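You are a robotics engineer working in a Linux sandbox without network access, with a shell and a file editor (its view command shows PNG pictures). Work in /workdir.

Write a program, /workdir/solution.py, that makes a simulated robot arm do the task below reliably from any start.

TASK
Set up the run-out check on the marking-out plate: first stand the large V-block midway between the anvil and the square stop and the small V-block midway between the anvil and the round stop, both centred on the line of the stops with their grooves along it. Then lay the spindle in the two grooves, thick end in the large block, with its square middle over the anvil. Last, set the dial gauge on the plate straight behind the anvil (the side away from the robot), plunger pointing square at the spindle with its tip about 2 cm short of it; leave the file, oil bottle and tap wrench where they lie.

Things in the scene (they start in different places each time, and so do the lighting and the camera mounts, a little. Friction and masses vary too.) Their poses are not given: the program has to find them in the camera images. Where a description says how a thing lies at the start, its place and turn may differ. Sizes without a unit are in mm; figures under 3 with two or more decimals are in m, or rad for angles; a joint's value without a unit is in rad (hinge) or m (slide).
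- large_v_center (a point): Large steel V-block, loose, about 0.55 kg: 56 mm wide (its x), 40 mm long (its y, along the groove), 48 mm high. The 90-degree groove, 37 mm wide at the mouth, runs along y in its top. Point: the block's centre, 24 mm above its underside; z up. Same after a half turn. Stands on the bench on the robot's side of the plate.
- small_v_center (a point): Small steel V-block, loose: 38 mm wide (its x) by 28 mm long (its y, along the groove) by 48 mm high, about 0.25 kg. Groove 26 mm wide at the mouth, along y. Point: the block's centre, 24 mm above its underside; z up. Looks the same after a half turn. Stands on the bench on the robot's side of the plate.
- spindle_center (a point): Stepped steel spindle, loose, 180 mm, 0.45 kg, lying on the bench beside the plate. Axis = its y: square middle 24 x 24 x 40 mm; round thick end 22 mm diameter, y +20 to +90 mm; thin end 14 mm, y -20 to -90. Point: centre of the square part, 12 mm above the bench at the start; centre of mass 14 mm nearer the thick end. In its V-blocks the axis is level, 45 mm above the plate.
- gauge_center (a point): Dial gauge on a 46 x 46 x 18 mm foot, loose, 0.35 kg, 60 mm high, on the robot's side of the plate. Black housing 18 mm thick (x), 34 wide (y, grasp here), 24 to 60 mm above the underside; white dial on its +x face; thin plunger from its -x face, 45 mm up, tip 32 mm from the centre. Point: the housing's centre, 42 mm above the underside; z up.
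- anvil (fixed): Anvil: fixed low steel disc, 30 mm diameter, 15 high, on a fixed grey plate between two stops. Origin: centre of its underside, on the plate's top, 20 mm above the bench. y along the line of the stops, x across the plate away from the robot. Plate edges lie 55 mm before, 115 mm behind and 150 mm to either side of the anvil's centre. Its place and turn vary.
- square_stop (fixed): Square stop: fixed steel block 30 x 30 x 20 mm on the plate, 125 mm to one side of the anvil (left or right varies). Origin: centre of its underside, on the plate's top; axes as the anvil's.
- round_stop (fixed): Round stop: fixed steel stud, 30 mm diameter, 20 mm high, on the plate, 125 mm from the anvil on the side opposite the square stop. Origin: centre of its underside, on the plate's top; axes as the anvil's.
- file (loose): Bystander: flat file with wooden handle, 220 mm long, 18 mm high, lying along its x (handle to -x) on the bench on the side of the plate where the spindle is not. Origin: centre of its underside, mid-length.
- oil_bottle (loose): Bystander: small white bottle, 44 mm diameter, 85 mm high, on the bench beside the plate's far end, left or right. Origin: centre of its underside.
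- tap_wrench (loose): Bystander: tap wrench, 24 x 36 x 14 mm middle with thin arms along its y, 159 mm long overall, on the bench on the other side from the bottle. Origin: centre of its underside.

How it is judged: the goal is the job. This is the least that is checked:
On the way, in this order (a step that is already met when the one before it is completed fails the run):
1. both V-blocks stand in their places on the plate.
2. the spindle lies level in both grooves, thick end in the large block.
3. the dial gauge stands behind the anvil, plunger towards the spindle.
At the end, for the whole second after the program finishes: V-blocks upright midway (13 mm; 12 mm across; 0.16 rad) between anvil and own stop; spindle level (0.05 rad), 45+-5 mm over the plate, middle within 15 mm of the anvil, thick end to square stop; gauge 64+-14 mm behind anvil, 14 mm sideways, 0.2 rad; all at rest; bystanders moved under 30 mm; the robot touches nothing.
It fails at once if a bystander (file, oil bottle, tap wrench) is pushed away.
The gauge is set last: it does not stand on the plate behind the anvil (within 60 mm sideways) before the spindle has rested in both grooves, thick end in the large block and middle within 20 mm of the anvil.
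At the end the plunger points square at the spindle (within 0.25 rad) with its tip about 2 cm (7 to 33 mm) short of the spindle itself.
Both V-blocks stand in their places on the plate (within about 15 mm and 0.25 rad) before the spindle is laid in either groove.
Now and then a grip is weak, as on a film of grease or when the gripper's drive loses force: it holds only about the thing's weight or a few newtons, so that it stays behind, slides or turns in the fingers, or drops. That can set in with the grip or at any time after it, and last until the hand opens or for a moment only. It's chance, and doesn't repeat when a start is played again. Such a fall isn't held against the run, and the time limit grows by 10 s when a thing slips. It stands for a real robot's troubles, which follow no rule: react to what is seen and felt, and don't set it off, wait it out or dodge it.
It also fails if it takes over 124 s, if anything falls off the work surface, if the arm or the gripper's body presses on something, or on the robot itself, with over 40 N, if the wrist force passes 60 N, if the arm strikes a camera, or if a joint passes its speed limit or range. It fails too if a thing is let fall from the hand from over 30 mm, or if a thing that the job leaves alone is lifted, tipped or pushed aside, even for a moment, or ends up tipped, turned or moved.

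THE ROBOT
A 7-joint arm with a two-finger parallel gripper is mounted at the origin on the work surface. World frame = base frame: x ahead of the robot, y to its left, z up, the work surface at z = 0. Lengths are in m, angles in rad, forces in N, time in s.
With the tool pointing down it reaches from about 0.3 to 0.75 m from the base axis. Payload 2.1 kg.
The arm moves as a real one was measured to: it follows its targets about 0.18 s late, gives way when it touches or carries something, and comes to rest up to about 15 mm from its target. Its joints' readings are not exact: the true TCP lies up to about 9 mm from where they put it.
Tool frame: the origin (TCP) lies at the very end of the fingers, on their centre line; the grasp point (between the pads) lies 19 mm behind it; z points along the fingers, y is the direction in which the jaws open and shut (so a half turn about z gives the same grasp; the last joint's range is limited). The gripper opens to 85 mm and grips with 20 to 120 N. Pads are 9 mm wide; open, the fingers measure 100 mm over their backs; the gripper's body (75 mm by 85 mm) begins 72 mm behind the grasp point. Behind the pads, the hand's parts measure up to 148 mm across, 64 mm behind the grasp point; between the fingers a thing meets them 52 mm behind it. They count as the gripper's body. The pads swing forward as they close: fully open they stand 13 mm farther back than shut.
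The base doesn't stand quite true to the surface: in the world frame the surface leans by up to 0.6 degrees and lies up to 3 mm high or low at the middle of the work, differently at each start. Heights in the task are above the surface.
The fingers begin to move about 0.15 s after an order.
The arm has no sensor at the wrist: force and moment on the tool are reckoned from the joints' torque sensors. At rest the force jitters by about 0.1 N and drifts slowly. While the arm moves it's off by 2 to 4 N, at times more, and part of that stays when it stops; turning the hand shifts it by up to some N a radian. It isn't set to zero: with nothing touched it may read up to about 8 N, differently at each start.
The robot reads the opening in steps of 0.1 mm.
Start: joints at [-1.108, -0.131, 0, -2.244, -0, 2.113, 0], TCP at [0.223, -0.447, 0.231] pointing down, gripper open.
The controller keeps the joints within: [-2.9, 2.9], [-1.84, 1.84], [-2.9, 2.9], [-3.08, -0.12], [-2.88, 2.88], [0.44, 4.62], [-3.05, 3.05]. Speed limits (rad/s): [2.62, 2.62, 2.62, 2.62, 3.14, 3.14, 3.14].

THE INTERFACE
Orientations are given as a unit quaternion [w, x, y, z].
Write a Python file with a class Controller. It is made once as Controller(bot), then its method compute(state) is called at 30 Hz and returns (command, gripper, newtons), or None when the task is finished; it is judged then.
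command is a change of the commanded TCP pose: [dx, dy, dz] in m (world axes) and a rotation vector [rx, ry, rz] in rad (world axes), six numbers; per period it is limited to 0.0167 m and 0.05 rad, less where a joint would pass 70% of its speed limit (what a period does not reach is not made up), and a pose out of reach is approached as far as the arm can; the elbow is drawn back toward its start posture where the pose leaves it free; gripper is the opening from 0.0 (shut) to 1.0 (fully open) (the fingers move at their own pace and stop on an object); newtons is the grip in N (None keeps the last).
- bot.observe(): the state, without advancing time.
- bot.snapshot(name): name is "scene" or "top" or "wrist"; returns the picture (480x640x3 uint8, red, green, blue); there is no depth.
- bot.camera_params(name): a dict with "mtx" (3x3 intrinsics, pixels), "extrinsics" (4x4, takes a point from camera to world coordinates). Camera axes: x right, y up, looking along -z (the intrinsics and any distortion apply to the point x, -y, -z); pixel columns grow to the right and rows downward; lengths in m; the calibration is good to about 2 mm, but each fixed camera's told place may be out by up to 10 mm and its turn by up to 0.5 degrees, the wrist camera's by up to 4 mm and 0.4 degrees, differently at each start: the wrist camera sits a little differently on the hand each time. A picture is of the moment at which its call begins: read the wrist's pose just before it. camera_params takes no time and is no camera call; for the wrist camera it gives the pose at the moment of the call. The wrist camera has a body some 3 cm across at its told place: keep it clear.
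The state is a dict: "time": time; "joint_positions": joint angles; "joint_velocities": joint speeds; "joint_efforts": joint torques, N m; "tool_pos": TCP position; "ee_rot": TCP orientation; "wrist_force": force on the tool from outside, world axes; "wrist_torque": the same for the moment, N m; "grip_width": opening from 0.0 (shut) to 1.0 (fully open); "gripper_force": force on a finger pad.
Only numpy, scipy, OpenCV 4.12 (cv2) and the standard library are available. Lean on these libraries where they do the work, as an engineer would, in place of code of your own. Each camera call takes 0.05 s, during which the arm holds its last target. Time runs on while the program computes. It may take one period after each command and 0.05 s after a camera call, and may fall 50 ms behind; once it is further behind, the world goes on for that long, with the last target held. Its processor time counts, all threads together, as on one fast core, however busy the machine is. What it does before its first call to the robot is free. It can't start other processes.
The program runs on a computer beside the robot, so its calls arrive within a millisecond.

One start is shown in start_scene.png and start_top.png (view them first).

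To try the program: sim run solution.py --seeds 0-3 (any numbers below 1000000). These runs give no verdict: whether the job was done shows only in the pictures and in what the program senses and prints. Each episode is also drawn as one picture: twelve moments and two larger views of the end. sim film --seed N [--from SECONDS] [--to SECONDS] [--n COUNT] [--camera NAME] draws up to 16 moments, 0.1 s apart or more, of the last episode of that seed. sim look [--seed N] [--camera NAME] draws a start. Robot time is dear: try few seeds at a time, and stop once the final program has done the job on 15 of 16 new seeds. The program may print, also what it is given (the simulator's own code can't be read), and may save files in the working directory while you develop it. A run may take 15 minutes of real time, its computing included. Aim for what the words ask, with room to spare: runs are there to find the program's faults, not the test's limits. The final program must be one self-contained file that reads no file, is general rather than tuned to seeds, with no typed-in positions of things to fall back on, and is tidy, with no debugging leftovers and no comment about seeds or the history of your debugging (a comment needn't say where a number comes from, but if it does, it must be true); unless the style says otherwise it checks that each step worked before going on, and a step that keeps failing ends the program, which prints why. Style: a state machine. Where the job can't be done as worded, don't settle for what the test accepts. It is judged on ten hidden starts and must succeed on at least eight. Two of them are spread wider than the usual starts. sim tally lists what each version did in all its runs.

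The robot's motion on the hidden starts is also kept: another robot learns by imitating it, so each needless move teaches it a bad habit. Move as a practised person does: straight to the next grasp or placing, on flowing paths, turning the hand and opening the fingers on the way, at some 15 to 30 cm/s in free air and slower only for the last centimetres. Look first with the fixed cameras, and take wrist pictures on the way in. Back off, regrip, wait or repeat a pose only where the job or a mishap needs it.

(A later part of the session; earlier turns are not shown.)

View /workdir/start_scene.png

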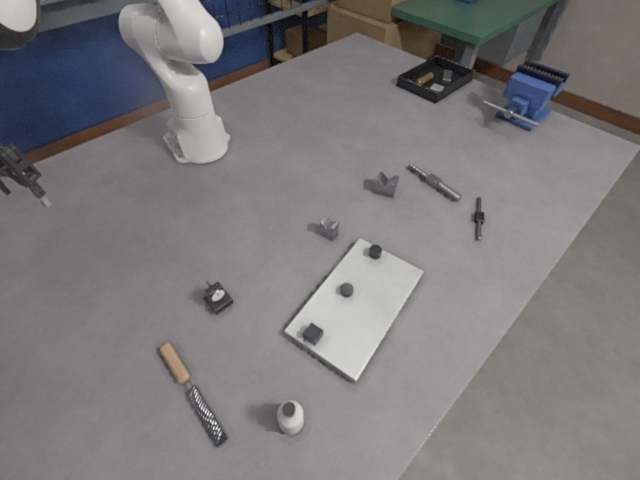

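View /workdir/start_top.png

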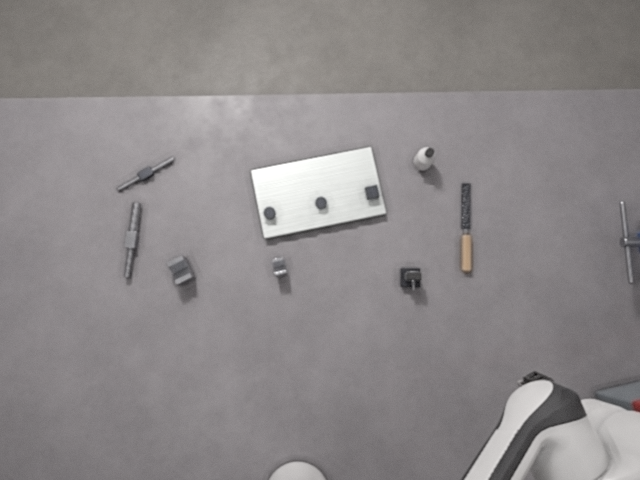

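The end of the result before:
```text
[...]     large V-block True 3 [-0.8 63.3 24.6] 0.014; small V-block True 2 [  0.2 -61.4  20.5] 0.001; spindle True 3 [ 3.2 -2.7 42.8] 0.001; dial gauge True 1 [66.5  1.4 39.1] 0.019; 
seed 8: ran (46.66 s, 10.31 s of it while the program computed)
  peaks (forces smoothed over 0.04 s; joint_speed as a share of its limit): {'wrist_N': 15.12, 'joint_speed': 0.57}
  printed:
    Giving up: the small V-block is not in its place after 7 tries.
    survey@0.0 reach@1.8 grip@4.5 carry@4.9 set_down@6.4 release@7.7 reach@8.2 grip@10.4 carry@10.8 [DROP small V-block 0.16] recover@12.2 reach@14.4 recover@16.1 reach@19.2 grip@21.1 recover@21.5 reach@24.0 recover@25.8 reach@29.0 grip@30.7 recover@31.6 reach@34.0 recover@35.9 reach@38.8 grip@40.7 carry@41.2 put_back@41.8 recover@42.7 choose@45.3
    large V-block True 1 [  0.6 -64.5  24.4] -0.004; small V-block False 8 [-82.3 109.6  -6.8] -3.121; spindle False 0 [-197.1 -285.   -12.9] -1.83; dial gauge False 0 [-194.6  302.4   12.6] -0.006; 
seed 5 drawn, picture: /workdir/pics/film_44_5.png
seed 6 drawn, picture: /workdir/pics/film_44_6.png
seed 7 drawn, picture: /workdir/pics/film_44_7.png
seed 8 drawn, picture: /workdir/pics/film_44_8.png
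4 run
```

```bash
cd /workdir; python3 show.py 5 n 11 40 | grep -v plate; python3 show.py 5 p 12 40; cp m.png m2.png; python3 show.py 8 n 11 30;python3 show.py 8 p 12 46
```

View /workdir/m2.png

View /workdir/m.png

View /workdir/pics/film_44_6.png

```text
11.53 load 14 S 0.65 0.65 0.66 [ -1.6   0.6 -10.3] yaw 0.041 up 0.00 tool [ 546.4 -146.6   37.5] 
12.11 load 15 S 0.71 0.71 0.71 [ -1.8   0.5 -11.2] yaw 0.021 up 0.01 tool [ 576.  -119.3  111.8] 
13.43 hunt 16 S 0.53 [581.7 -41.6  29.5] yaw -2.198 up 0.27 tool [660.2 -12.3 143.8] 
13.43 hunt 16 S 0.72 [578.4 -28.8  17.1] yaw -2.802 up 1.56 tool [660.2 -12.3 143.8] 
14.55 part 17 S 0.77 [578.5 -28.8  15.6] yaw 2.150 up 1.56 tool [654.  -11.6 137.6] 
14.93 part 18 S 0.79 [579.  -28.5  15.9] yaw 0.905 up 1.57 tool [653.6 -17.1 135.9] 
15.28 part 19 S 0.74 [580.7 -26.7  17.4] yaw 0.740 up 1.58 tool [637.9 -24.2 122.3] 
15.67 part 20 S 0.67 [582.1 -24.1  18.6] yaw -1.695 up 1.58 tool [616.1 -28.9  98.8] 
16.05 part 21 S 0.69 [579.8 -18.5  19.9] yaw -0.039 up 1.59 tool [592.9 -30.4  77.7] 
16.43 part 22 S 0.59 [575.5 -15.6  20.1] yaw -0.099 up 1.61 tool [589.7 -28.8  49.6] 
17.92 load 23 S 0.62 0.62 0.61 [  0.5  -0.1 -12.2] yaw -0.109 up 1.59 tool [584.  -22.3  40.5] 
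18.47 load 24 S 0.59 0.59 0.59 [  1.2  -0.  -10.5] yaw 2.407 up 1.29 tool [578.  -46.3  62.7] 
19.02 load 25 S 0.58 0.58 0.60 [  1.4   0.2 -10.4] yaw 2.584 up 0.86 tool [555.2 -89.8  68.2] 
19.57 load 26 S 0.58 0.58 0.59 [ 2.1  0.2 -8.8] yaw 2.629 up 0.21 tool [ 521.4 -116.    30.7] 
20.12 load 27 S 0.63 0.63 0.64 [ 2.5  0.3 -7.9] yaw 2.575 up 0.24 tool [ 557.  -131.2   51.7] 
20.70 load 28 S 0.63 0.63 0.62 [ 2.8  0.3 -7.4] yaw 2.552 up 0.23 tool [ 550.3 -131.6   45.9] 
21.25 load 29 S 0.66 0.66 0.57 [ 3.1  1.1 -6.9] yaw 2.528 up 0.23 tool [ 550.9 -132.    45. ] 
21.80 load 30 S 0.66 0.66 0.57 [ 3.1  1.1 -6.7] yaw 2.519 up 0.23 tool [ 552.3 -130.5   45.3] 
22.35 load 31 S 0.66 0.66 0.59 [ 3.2  1.1 -6.6] yaw 2.522 up 0.24 tool [ 552.1 -130.4   45.2] 
22.93 load 32 S 0.65 0.65 0.57 [ 3.2  1.1 -6.7] yaw 2.525 up 0.24 tool [ 552.  -130.3   44.9] 
23.48 load 33 S 0.66 0.66 0.58 [ 3.1  0.9 -6.9] yaw 2.530 up 0.24 tool [ 552.1 -130.3   45. ] 
24.03 load 34 S 0.64 0.64 0.59 [ 3.1  0.7 -6.8] yaw 2.535 up 0.24 tool [ 552.1 -130.5   45.1] 
24.58 load 35 S 0.62 0.62 0.59 [ 3.   0.5 -6.9] yaw 2.542 up 0.24 tool [ 552.  -130.7   44.9] 
25.50 part 36 S 0.18 [ 547.9 -139.8   48.9] yaw 2.539 up 0.22 tool [ 570.9 -100.2   51.4] 
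26.95 hunt 37 S 0.70 [ 583.  -128.5   17. ] yaw -0.979 up 0.03 tool [ 561.  -118.   136.6] 
26.95 hunt 37 S 0.59 [ 588.2 -136.3   22.5] yaw 1.777 up 1.55 tool [ 561.  -118.   136.6] 
28.18 part 38 S 0.70 [ 582.9 -128.1   17.6] yaw -0.980 up 0.03 tool [ 561.7 -117.9  136.8] 
28.56 part 39 S 0.66 [ 582.4 -127.2   18.3] yaw -0.963 up 0.02 tool [ 567.  -116.5  136.9] 
28.91 part 40 S 0.62 [ 584.2 -128.    21.2] yaw -0.974 up 0.03 tool [ 572.6 -112.9  118. ] 
29.29 part 41 S 0.69 [ 584.8 -127.1   20. ] yaw -0.986 up 0.04 tool [ 577.7 -113.3   95.1] 
29.64 part 42 S 0.61 [ 583.2 -125.8   22. ] yaw -0.982 up 0.04 tool [ 588.3 -113.    69.4] 
38.76 part 43 L 0.50 [686.5 -88.2  46.9] yaw 3.065 up 0.03 tool [ 588.2 -113.1  138.3] 
38.76 hunt 43 S 0.72 [ 574.1 -128.2   24. ] yaw 2.092 up 0.07 tool [ 588.2 -113.1  138.3] 
39.21 part 44 S 0.69 [ 574.  -128.    23.3] yaw 2.081 up 0.08 tool [ 587.7 -114.7  137.6] 
39.56 part 45 S 0.70 [ 574.3 -127.9   22.8] yaw 2.079 up 0.07 tool [ 586.7 -115.7  133.9] 
39.94 part 46 S 0.63 [ 574.6 -126.    24.9] yaw 2.079 up 0.06 tool [ 580.7 -117.6   84.9] 
11.38 load 14 S 0.70 0.70 0.69 [ -2.    0.7 -11.1] yaw 2.513 up 0.00 tool [475.4  -1.7  38.4] 
11.97 load 15 S 0.71 0.37 0.71 [-4.3  0.2  0.3] yaw 2.843 up 0.01 tool [566.7  19.6  80.3] 
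11.97 plate 15 p2 0.76 [667.8 -21.   23.5] yaw 0.137 up 0.00 tool [566.7  19.6  80.3] 
13.15 hunt 16 S 0.48 [574.8  69.4  26. ] yaw 1.583 up 0.45 tool [605.7  32.6 143.5] 
13.15 hunt 16 S 0.85 [572.9  71.6   6.4] yaw 3.136 up 1.71 tool [605.7  32.6 143.5] 
14.42 part 17 S 0.86 [573.   71.8   7.5] yaw 3.136 up 1.71 tool [604.3  32.2 139.1] 
14.80 part 18 S 0.88 [572.6  71.2   6.8] yaw 3.137 up 1.73 tool [603.9  31.  135.6] 
15.18 part 19 S 0.55 [572.8  61.8   7.4] yaw 3.133 up 1.72 tool [589.9  43.9 108.1] 
15.53 part 20 S 0.35 [582.1  66.6   8.7] yaw 3.127 up 1.73 tool [575.3  63.6  74.4] 
15.92 part 21 S 0.27 [582.8  52.    7.2] yaw -3.113 up 1.73 tool [572.1  61.7  38.3] 
17.83 hunt 22 S 0.50 [583.9  80.3  35.7] yaw -1.613 up 0.52 tool [572.9  56.9 140.8] 
17.83 hunt 22 S 0.71 [583.9  75.9  28.8] yaw 1.540 up 2.62 tool [572.9  56.9 140.8] 
19.28 part 23 S 0.57 [582.   70.5  26.2] yaw 1.536 up 2.64 tool [562.7  60.4 139.9] 
19.67 part 24 S 0.60 [581.8  75.4  28.2] yaw 1.541 up 2.65 tool [572.2  71.2 134.3] 
20.02 part 25 S 0.48 [578.8  78.6  26.8] yaw 1.558 up 2.65 tool [577.9  67.7 112.5] 
20.37 part 26 S 0.46 [577.   82.   24.4] yaw 1.565 up 2.66 tool [582.   80.1  79.9] 
23.12 part 27 G 0.79 [436.  249.6  36.1] yaw 0.143 up 0.00 tool [570.4  81.6 139.2] 
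23.12 hunt 27 S 0.56 [578.4  65.8  34.6] yaw -0.003 up 0.25 tool [570.4  81.6 139.2] 
23.12 hunt 27 S 0.83 [574.3  75.   11.4] yaw -3.125 up 1.58 tool [570.4  81.6 139.2] 
24.09 part 28 S 0.83 [575.6  74.7  11.8] yaw -3.126 up 1.62 tool [570.6  85.3 141.1] 
24.44 part 29 S 0.72 [576.9  73.1  14.8] yaw -3.133 up 1.69 tool [570.4  73.5 135.6] 
24.82 part 30 S 0.58 [578.1  72.9  10.7] yaw -3.136 up 1.65 tool [575.7  80.5 114.4] 
25.18 part 31 S 0.49 [577.2  71.7  12.6] yaw -3.138 up 1.61 tool [580.2  65.8  71.5] 
25.56 part 32 S 0.33 [571.   70.4  14.9] yaw -3.121 up 1.63 tool [582.8  71.7  34.3] 
27.54 hunt 33 S 0.56 [579.2  62.9   6.1] yaw -3.097 up 0.24 tool [579.9  66.8 140.9] 
27.54 hunt 33 S 0.74 [584.6  84.4  31.9] yaw -1.611 up 1.04 tool [579.9  66.8 140.9] 
29.00 part 34 S 0.67 [583.   84.3  37.9] yaw -1.639 up 1.11 tool [570.3  71.  139.8] 
29.35 part 35 S 0.49 [583.2  84.2  39.5] yaw -1.624 up 1.12 tool [577.   76.9 136.6] 
29.73 part 36 S 0.53 [581.2  75.1  40.9] yaw -1.641 up 1.12 tool [579.1  86.6 107.5]
```

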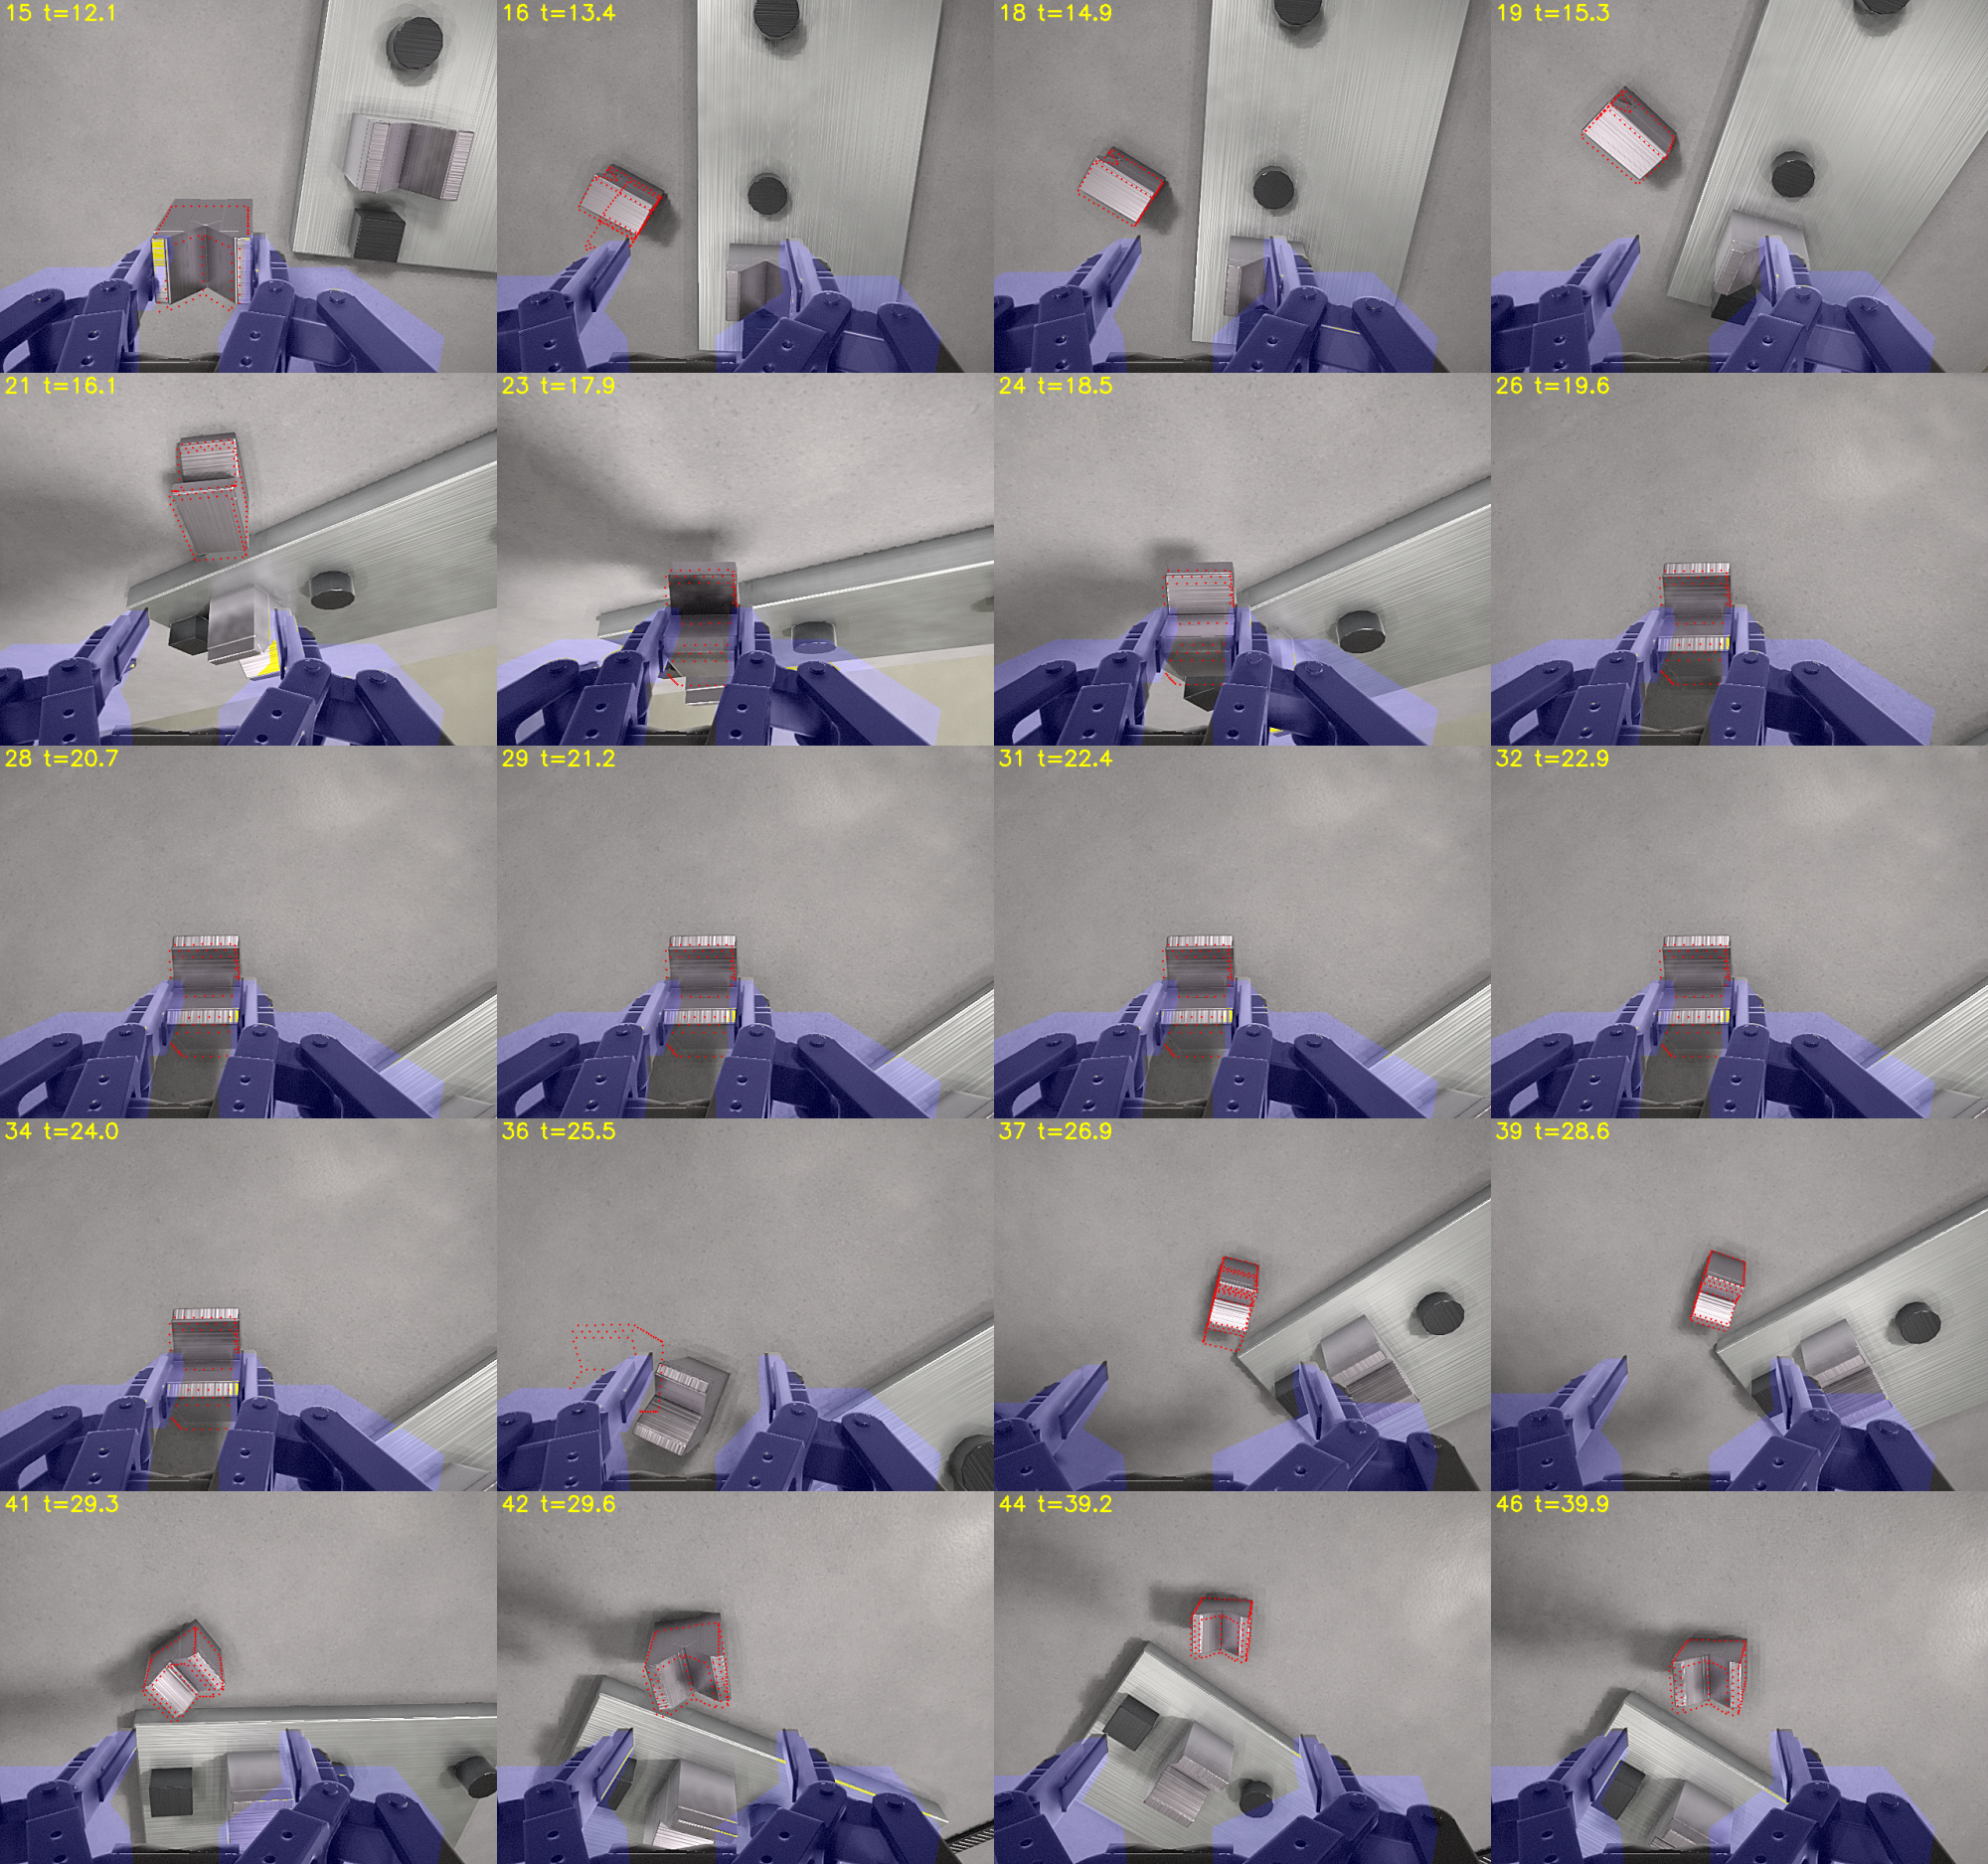

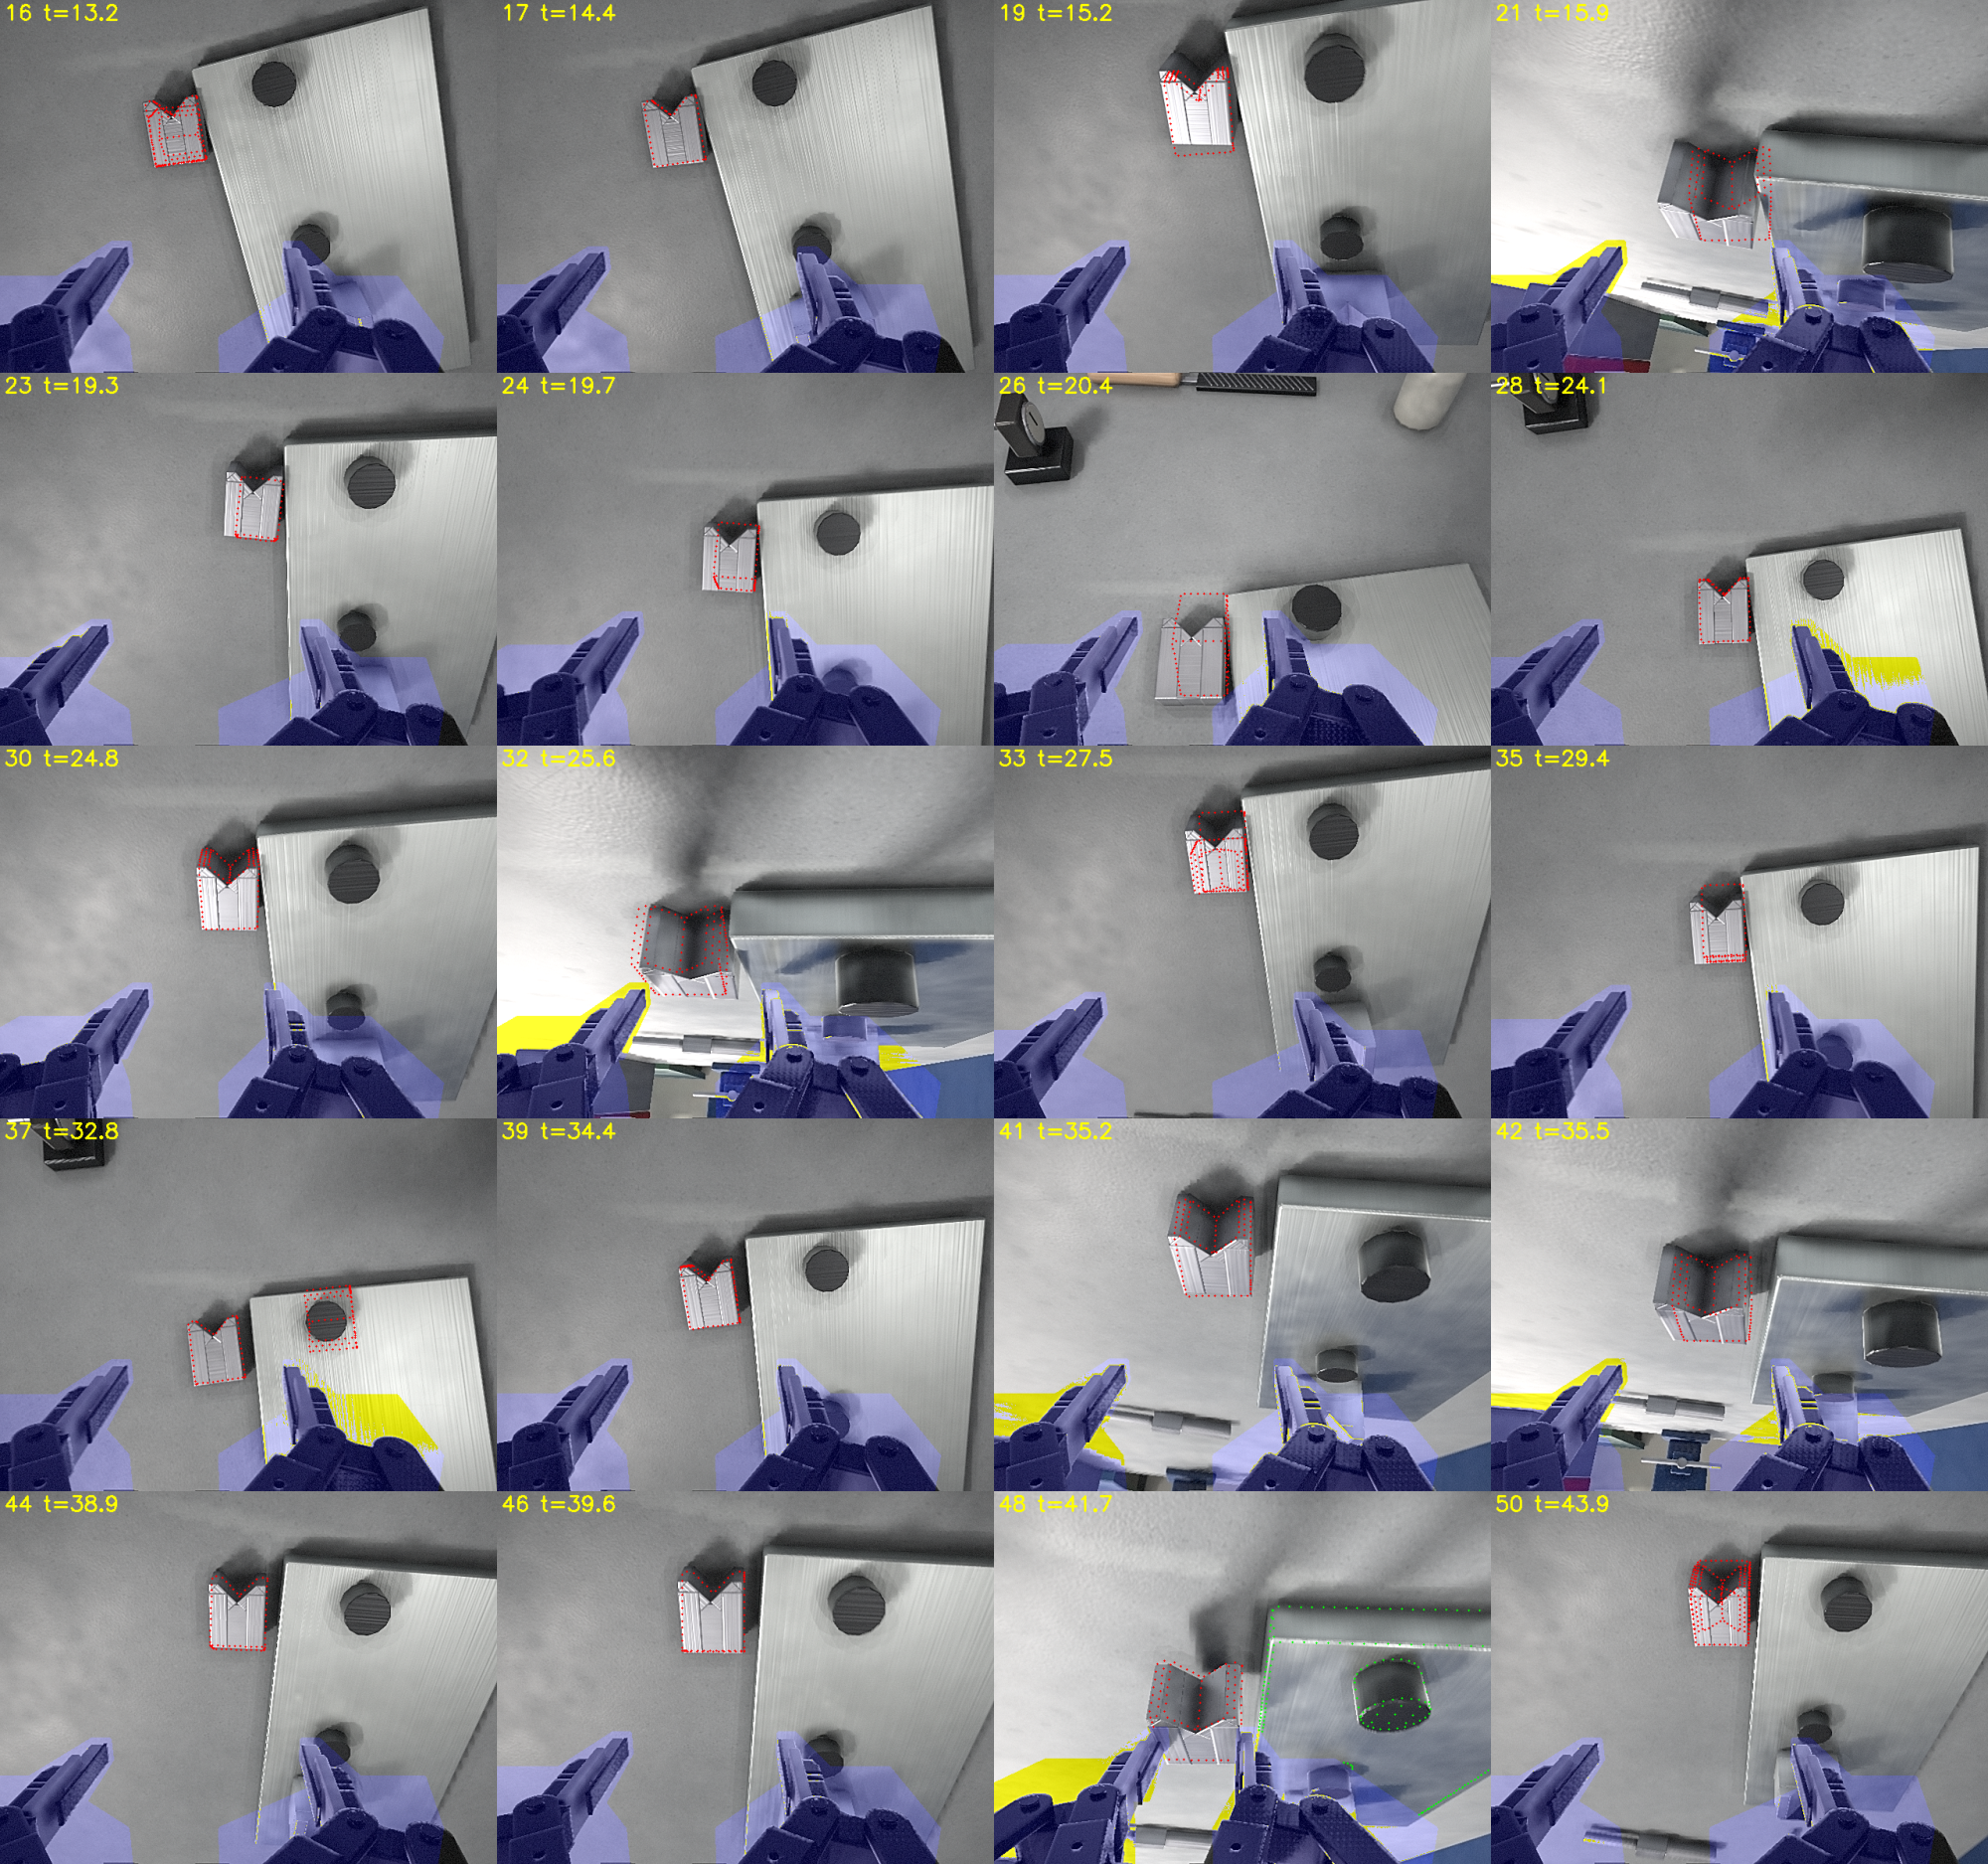

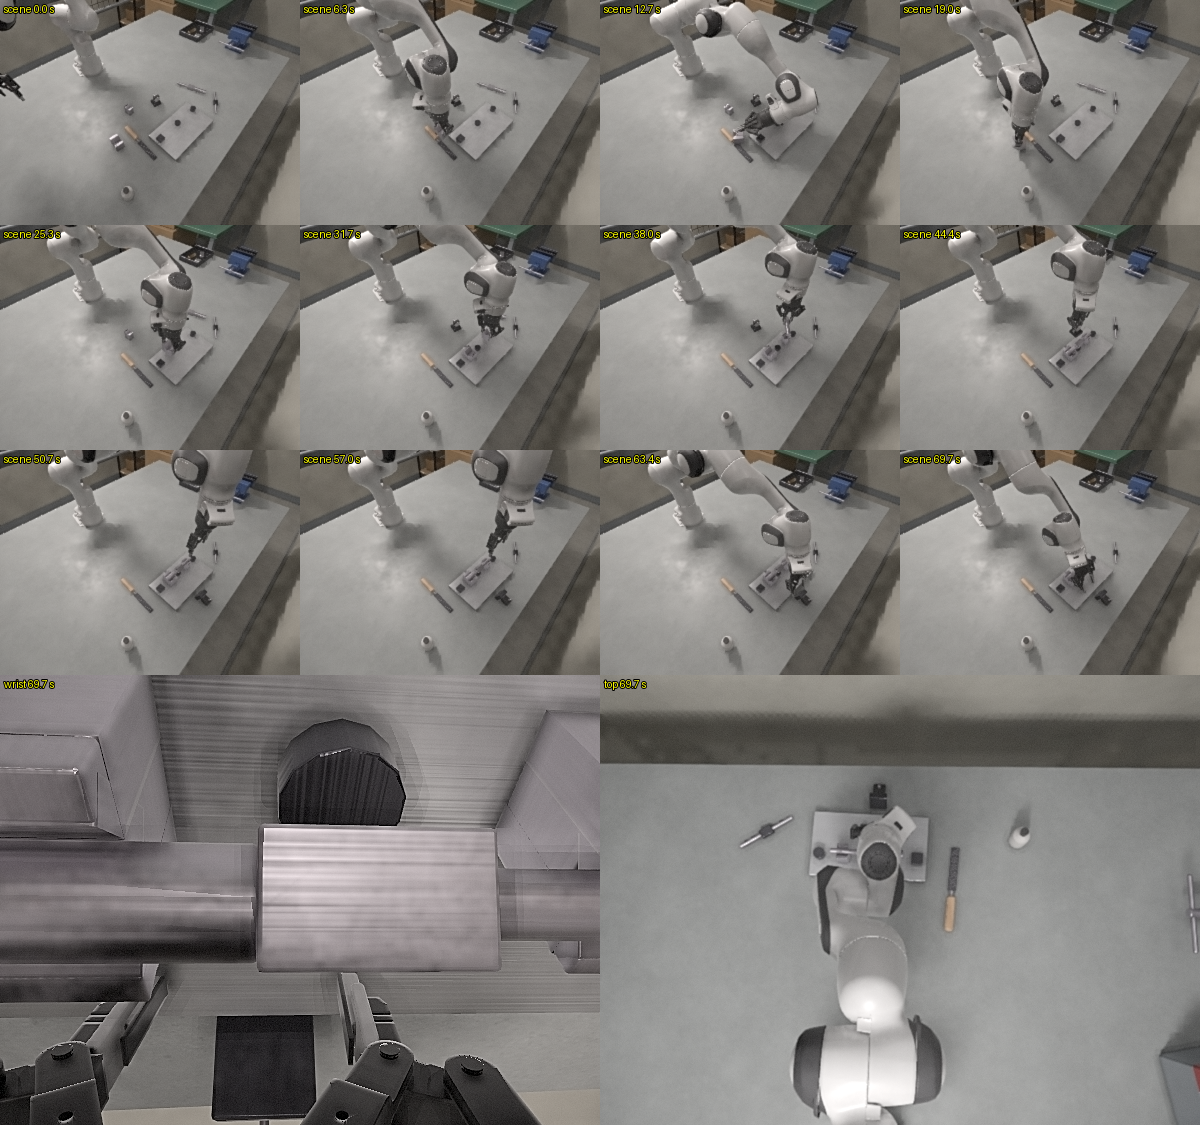

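```bash
cd /workdir; cp data/run5.pkl data/old5.pkl; cp data/run8.pkl data/old8.pkl; python3 - <<'E'
import pickle,numpy as np
np.set_printoptions(precision=2,suppress=True,linewidth=220)
log=pickle.load(open('data/run5.pkl','rb'))[0]
for l in log[::4]:
    st=l['st']
    if 14.5<st['time']<21: print('%.1f'%st['time'],l['state'],st['joint_positions'],'v',st['joint_velocities'],l['lead'],st['tool_pos'],l['trim'])
E
for s in 0 1 2 3 4; do python3 - <<E
import pickle,numpy as np
log=pickle.load(open('data/run$s.pkl','rb'))[0]
print([ (k,round(min(l['st']['gripper_force'] for l in log if l['state'] in('carry','set_down') and l['part']==k))) for k in ('large V-block','small V-block','spindle','dial gauge')], max(l['cpu'] for l in log[2:]))
E
done
```

```text
14.6 reach [-0.07  0.43  0.06 -1.75 -0.02  2.16  1.6 ] v [ 0.  0. -0.  0. -0.  0.  0.] [ 0.65 -0.01  0.14  0.   -0.02 -1.57] [ 0.65 -0.01  0.14] [-0.01 -0.   -0.    0.   -0.    0.03]
14.7 reach [-0.07  0.43  0.06 -1.75 -0.02  2.16  1.6 ] v [ 0.   -0.    0.   -0.   -0.02  0.04 -0.04] [ 0.64 -0.02  0.13  0.   -0.15 -1.41] [ 0.65 -0.01  0.14] [-0.01 -0.    0.    0.   -0.01  0.03]
14.9 reach [-0.07  0.42  0.06 -1.76 -0.04  2.18  1.59] v [ 0.04 -0.07 -0.02 -0.16 -0.28  0.17 -0.14] [ 0.63 -0.02  0.12  0.   -0.25 -1.28] [ 0.65 -0.01  0.14] [-0.01 -0.    0.    0.   -0.01  0.03]
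15.1 reach [-0.05  0.4   0.05 -1.81 -0.13  2.22  1.57] v [ 0.16 -0.15 -0.04 -0.35 -0.44  0.24 -0.02] [ 0.62 -0.02  0.11  0.   -0.38 -1.12] [ 0.65 -0.02  0.13] [-0.01 -0.    0.    0.01 -0.    0.02]
15.2 reach [-0.02  0.38  0.04 -1.87 -0.21  2.27  1.56] v [ 0.27 -0.21 -0.11 -0.55 -0.93  0.5  -0.02] [ 0.62 -0.03  0.1   0.01 -0.47 -1.  ] [ 0.64 -0.02  0.13] [-0.01 -0.    0.    0.01 -0.    0.02]
15.4 reach [ 0.05  0.33  0.01 -2.   -0.43  2.39  1.57] v [ 0.36 -0.23 -0.21 -0.76 -1.18  0.67  0.32] [ 0.61 -0.03  0.09  0.01 -0.6  -0.83] [ 0.63 -0.02  0.12] [-0.01 -0.    0.    0.01  0.    0.02]
15.5 reach [ 0.09  0.31 -0.02 -2.09 -0.57  2.47  1.62] v [ 0.32 -0.21 -0.28 -0.67 -1.37  0.7   0.49] [ 0.6  -0.03  0.08  0.02 -0.69 -0.71] [ 0.62 -0.02  0.11] [-0.01 -0.    0.    0.01  0.    0.02]
15.6 reach [ 0.13  0.28 -0.07 -2.18 -0.8   2.57  1.72] v [ 0.28 -0.2  -0.39 -0.7  -2.03  0.81  0.99] [ 0.59 -0.03  0.07  0.02 -0.79 -0.59] [ 0.62 -0.03  0.1 ] [-0.01 -0.    0.    0.01  0.    0.02]
15.8 reach [ 0.17  0.25 -0.13 -2.29 -1.16  2.7   1.92] v [ 0.14 -0.1  -0.28 -0.43 -1.53  0.48  0.92] [ 0.59 -0.03  0.06 -0.02 -0.8  -0.55] [ 0.6  -0.03  0.09] [-0.01 -0.   -0.    0.01  0.01  0.02]
15.9 reach [ 0.19  0.24 -0.17 -2.33 -1.39  2.75  2.06] v [ 0.13 -0.03 -0.22 -0.21 -1.99  0.24  1.29] [ 0.59 -0.03  0.05 -0.02 -0.8  -0.55] [ 0.6  -0.03  0.08] [-0.01 -0.   -0.    0.    0.    0.03]
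16.1 reach [ 0.2   0.25 -0.18 -2.35 -1.72  2.76  2.29] v [ 0.03  0.14 -0.   -0.04 -1.2  -0.01  0.9 ] [ 0.59 -0.03  0.04 -0.01 -0.8  -0.55] [ 0.59 -0.03  0.07] [-0.01 -0.   -0.   -0.01 -0.01  0.05]
16.3 reach [ 0.2   0.27 -0.18 -2.35 -1.83  2.75  2.37] v [ 0.03  0.2   0.01  0.04 -0.72 -0.09  0.6 ] [ 0.59 -0.03  0.03 -0.   -0.8  -0.55] [ 0.59 -0.03  0.06] [-0.01 -0.   -0.   -0.02 -0.02  0.06]
16.4 reach [ 0.2   0.3  -0.18 -2.34 -1.91  2.74  2.45] v [ 0.    0.22  0.06  0.08 -0.52 -0.08  0.52] [ 0.59 -0.03  0.02  0.   -0.81 -0.56] [ 0.59 -0.03  0.05] [-0.01 -0.   -0.   -0.02 -0.02  0.07]
16.6 reach [ 0.2   0.34 -0.16 -2.33 -1.99  2.72  2.53] v [-0.02  0.18  0.1   0.07 -0.28 -0.1   0.35] [ 0.59 -0.02  0.01  0.02 -0.83 -0.56] [ 0.59 -0.03  0.04] [-0.01 -0.   -0.   -0.03 -0.03  0.08]
16.7 reach [ 0.19  0.36 -0.15 -2.32 -2.04  2.7   2.59] v [-0.09  0.16  0.16  0.01 -0.42 -0.15  0.46] [ 0.59 -0.02  0.01  0.02 -0.83 -0.56] [ 0.59 -0.02  0.03] [-0.01 -0.   -0.   -0.03 -0.03  0.08]
16.9 reach [ 0.18  0.38 -0.12 -2.32 -2.09  2.68  2.65] v [-0.1   0.12  0.16 -0.01 -0.34 -0.16  0.39] [ 0.59 -0.02  0.01  0.02 -0.83 -0.56] [ 0.59 -0.02  0.02] [-0.01 -0.   -0.   -0.03 -0.03  0.08]
17.0 grip [ 0.17  0.39 -0.1  -2.33 -2.13  2.66  2.69] v [-0.08  0.04  0.14 -0.05 -0.22 -0.14  0.25] [ 0.59 -0.02  0.01  0.02 -0.83 -0.56] [ 0.59 -0.02  0.02] [-0.01 -0.   -0.   -0.04 -0.04  0.09]
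17.1 grip [ 0.16  0.39 -0.09 -2.33 -2.15  2.65  2.71] v [-0.09 -0.    0.1  -0.01 -0.09 -0.04  0.08] [ 0.59 -0.02  0.01  0.02 -0.83 -0.56] [ 0.59 -0.02  0.01] [-0.01 -0.   -0.   -0.04 -0.04  0.09]
17.2 grip [ 0.15  0.39 -0.08 -2.33 -2.15  2.65  2.72] v [-0.08  0.    0.06 -0.   -0.   -0.   -0.  ] [ 0.59 -0.02  0.01  0.02 -0.83 -0.56] [ 0.59 -0.02  0.01] [-0.01 -0.   -0.   -0.04 -0.04  0.09]
17.4 carry [ 0.14  0.39 -0.07 -2.33 -2.15  2.64  2.72] v [-0.07 -0.    0.07 -0.   -0.   -0.01  0.  ] [ 0.59 -0.02  0.03  0.02 -0.83 -0.56] [ 0.59 -0.02  0.01] [-0.01 -0.   -0.   -0.04 -0.04  0.09]
17.5 carry [ 0.13  0.39 -0.06 -2.33 -2.15  2.64  2.72] v [-0.06 -0.    0.07 -0.    0.   -0.03  0.  ] [ 0.59 -0.02  0.05  0.02 -0.83 -0.56] [ 0.59 -0.02  0.01] [-0.01 -0.   -0.   -0.05 -0.04  0.09]
17.6 carry [ 0.12  0.39 -0.05 -2.34 -2.15  2.64  2.71] v [-0.04 -0.1   0.03 -0.07 -0.    0.   -0.1 ] [ 0.58 -0.03  0.06  0.02 -0.75 -0.56] [ 0.59 -0.02  0.01] [-0.01 -0.   -0.   -0.05 -0.04  0.1 ]
17.8 carry [ 0.12  0.36 -0.05 -2.35 -2.14  2.64  2.69] v [-0.04 -0.3   0.01 -0.15  0.16  0.01 -0.28] [ 0.58 -0.04  0.06  0.02 -0.6  -0.57] [ 0.59 -0.02  0.02] [-0.01 -0.   -0.   -0.05 -0.05  0.1 ]
17.9 carry [ 0.1   0.31 -0.05 -2.37 -2.09  2.66  2.62] v [-0.15 -0.39 -0.   -0.09  0.64  0.38 -0.8 ] [ 0.57 -0.05  0.06  0.01 -0.44 -0.57] [ 0.58 -0.02  0.04] [-0.01 -0.   -0.   -0.05 -0.05  0.1 ]
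18.1 carry [ 0.07  0.26 -0.06 -2.37 -1.93  2.76  2.42] v [-0.19 -0.2  -0.12  0.01  1.16  0.56 -1.37] [ 0.57 -0.07  0.06  0.01 -0.23 -0.58] [ 0.58 -0.03  0.06] [-0.01 -0.01 -0.   -0.05 -0.05  0.1 ]
18.2 carry [ 0.04  0.24 -0.08 -2.37 -1.72  2.83  2.2 ] v [-0.25 -0.03 -0.09  0.    1.84  0.46 -1.74] [ 0.56 -0.08  0.06  0.01 -0.08 -0.59] [ 0.58 -0.03  0.06] [-0.01 -0.01 -0.   -0.05 -0.04  0.1 ]
18.4 carry [ 0.    0.24 -0.08 -2.37 -1.46  2.88  1.97] v [-0.26  0.    0.04 -0.    2.02  0.19 -1.79] [ 0.56 -0.09  0.06  0.01  0.07 -0.6 ] [ 0.58 -0.04  0.06] [-0.01 -0.01 -0.   -0.04 -0.02  0.12]
18.6 carry [-0.06  0.24 -0.03 -2.37 -1.08  2.88  1.63] v [-0.42 -0.    0.38  0.    1.91 -0.07 -1.92] [ 0.55 -0.11  0.06  0.    0.28 -0.61] [ 0.58 -0.05  0.06] [-0.01 -0.01 -0.   -0.    0.03  0.15]
18.7 carry [-0.12  0.24  0.02 -2.37 -0.87  2.86  1.39] v [-0.48 -0.01  0.5   0.01  1.7  -0.39 -1.71] [ 0.55 -0.12  0.06 -0.    0.44 -0.61] [ 0.58 -0.05  0.06] [-0.01 -0.02 -0.    0.03  0.08  0.15]
18.8 carry [-0.19  0.24  0.1  -2.35 -0.62  2.76  1.16] v [-0.59  0.03  0.59  0.42  2.01 -1.17 -1.76] [ 0.55 -0.13  0.06 -0.    0.59 -0.62] [ 0.57 -0.07  0.06] [-0.01 -0.02 -0.    0.08  0.14  0.15]
18.9 carry [-0.26  0.26  0.16 -2.25 -0.38  2.56  0.92] v [-0.46  0.34  0.34  1.05  1.44 -1.73 -1.81] [ 0.54 -0.14  0.06 -0.01  0.74 -0.63] [ 0.56 -0.08  0.06] [-0.01 -0.02 -0.    0.15  0.15  0.15]
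19.1 set_down [-0.33  0.37  0.2  -2.01 -0.19  2.24  0.61] v [-0.27  0.72  0.07  1.27  0.61 -1.34 -1.39] [ 0.54 -0.14  0.05 -0.01  0.78 -0.63] [ 0.56 -0.1   0.07] [-0.01 -0.02 -0.01  0.15  0.15  0.15]
19.3 set_down [-0.36  0.48  0.2  -1.84 -0.13  2.06  0.48] v [-0.19  0.88  0.02  1.33  0.37 -1.54 -0.7 ] [ 0.54 -0.14  0.04 -0.01  0.78 -0.63] [ 0.56 -0.11  0.07] [-0.02 -0.02 -0.01  0.15  0.15  0.13]
19.4 set_down [-0.38  0.61  0.21 -1.67 -0.09  1.84  0.41] v [-0.16  1.08  0.    1.25  0.24 -1.66 -0.33] [ 0.54 -0.14  0.04 -0.01  0.78 -0.63] [ 0.54 -0.11  0.06] [-0.02 -0.02 -0.01  0.15  0.15  0.11]
19.5 set_down [-0.41  0.76  0.2  -1.51 -0.06  1.65  0.39] v [-0.14  1.02 -0.06  1.21  0.11 -0.66 -0.03] [ 0.54 -0.14  0.04 -0.01  0.78 -0.63] [ 0.52 -0.11  0.04] [-0.01 -0.02 -0.01  0.15  0.15  0.09]
19.7 set_down [-0.42  0.85  0.19 -1.35 -0.05  1.63  0.39] v [-0.02  0.06 -0.04  0.37  0.07 -0.02  0.  ] [ 0.54 -0.14  0.04 -0.01  0.78 -0.64] [ 0.55 -0.14  0.03] [-0.01 -0.02 -0.    0.15  0.15  0.07]
19.9 set_down [-0.42  0.84  0.19 -1.34 -0.04  1.62  0.39] v [ 0.03 -0.16  0.    0.    0.09 -0.16 -0.  ] [ 0.54 -0.14  0.04 -0.01  0.78 -0.64] [ 0.56 -0.14  0.04] [-0.02 -0.02 -0.    0.15  0.15  0.06]
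20.0 set_down [-0.41  0.82  0.19 -1.34 -0.03  1.6   0.39] v [ 0.05 -0.08 -0.04 -0.    0.05 -0.09  0.  ] [ 0.54 -0.14  0.04 -0.01  0.78 -0.64] [ 0.56 -0.13  0.05] [-0.02 -0.02 -0.    0.15  0.15  0.05]
20.1 set_down [-0.41  0.82  0.18 -1.34 -0.02  1.6   0.39] v [ 0.03  0.   -0.07 -0.03  0.05  0.   -0.  ] [ 0.54 -0.14  0.04 -0.01  0.78 -0.64] [ 0.56 -0.13  0.05] [-0.02 -0.02 -0.    0.15  0.15  0.04]
20.3 set_down [-0.41  0.82  0.17 -1.35 -0.01  1.6   0.39] v [ 0.   -0.   -0.04 -0.05  0.05  0.01  0.  ] [ 0.54 -0.14  0.04 -0.02  0.78 -0.64] [ 0.55 -0.13  0.05] [-0.02 -0.02 -0.    0.15  0.15  0.03]
20.4 set_down [-0.4   0.82  0.16 -1.35 -0.    1.6   0.39] v [ 0.02 -0.   -0.05 -0.01  0.05  0.01  0.  ] [ 0.54 -0.14  0.04 -0.02  0.78 -0.64] [ 0.55 -0.13  0.05] [-0.02 -0.02 -0.01  0.15  0.15  0.03]
20.6 set_down [-0.4   0.82  0.15 -1.35  0.    1.6   0.39] v [ 0.04 -0.   -0.05  0.    0.04  0.    0.02] [ 0.54 -0.14  0.04 -0.02  0.78 -0.64] [ 0.55 -0.13  0.05] [-0.02 -0.02 -0.01  0.15  0.15  0.02]
20.7 set_down [-0.39  0.82  0.15 -1.35  0.01  1.6   0.39] v [ 0.03  0.   -0.04 -0.    0.04  0.01  0.  ] [ 0.54 -0.14  0.04 -0.02  0.78 -0.64] [ 0.55 -0.13  0.05] [-0.02 -0.02 -0.01  0.15  0.15  0.02]
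20.9 set_down [-0.39  0.82  0.14 -1.35  0.01  1.6   0.39] v [ 0.02  0.   -0.03  0.    0.03  0.01  0.  ] [ 0.54 -0.14  0.04 -0.02  0.78 -0.64] [ 0.55 -0.13  0.05] [-0.02 -0.02 -0.01  0.15  0.15  0.01]
[('large V-block', 89), ('small V-block', 82), ('spindle', 80), ('dial gauge', 80)] 0.0801481079999995
[('large V-block', 66), ('small V-block', 62), ('spindle', 62), ('dial gauge', 61)] 0.0815272010000001
[('large V-block', 68), ('small V-block', 63), ('spindle', 62), ('dial gauge', 62)] 0.08419199700000046
[('large V-block', 67), ('small V-block', 63), ('spindle', 61), ('dial gauge', 61)] 0.07810227999999997
[('large V-block', 68), ('small V-block', 62), ('spindle', 61), ('dial gauge', 61)] 0.08667512899999963
```

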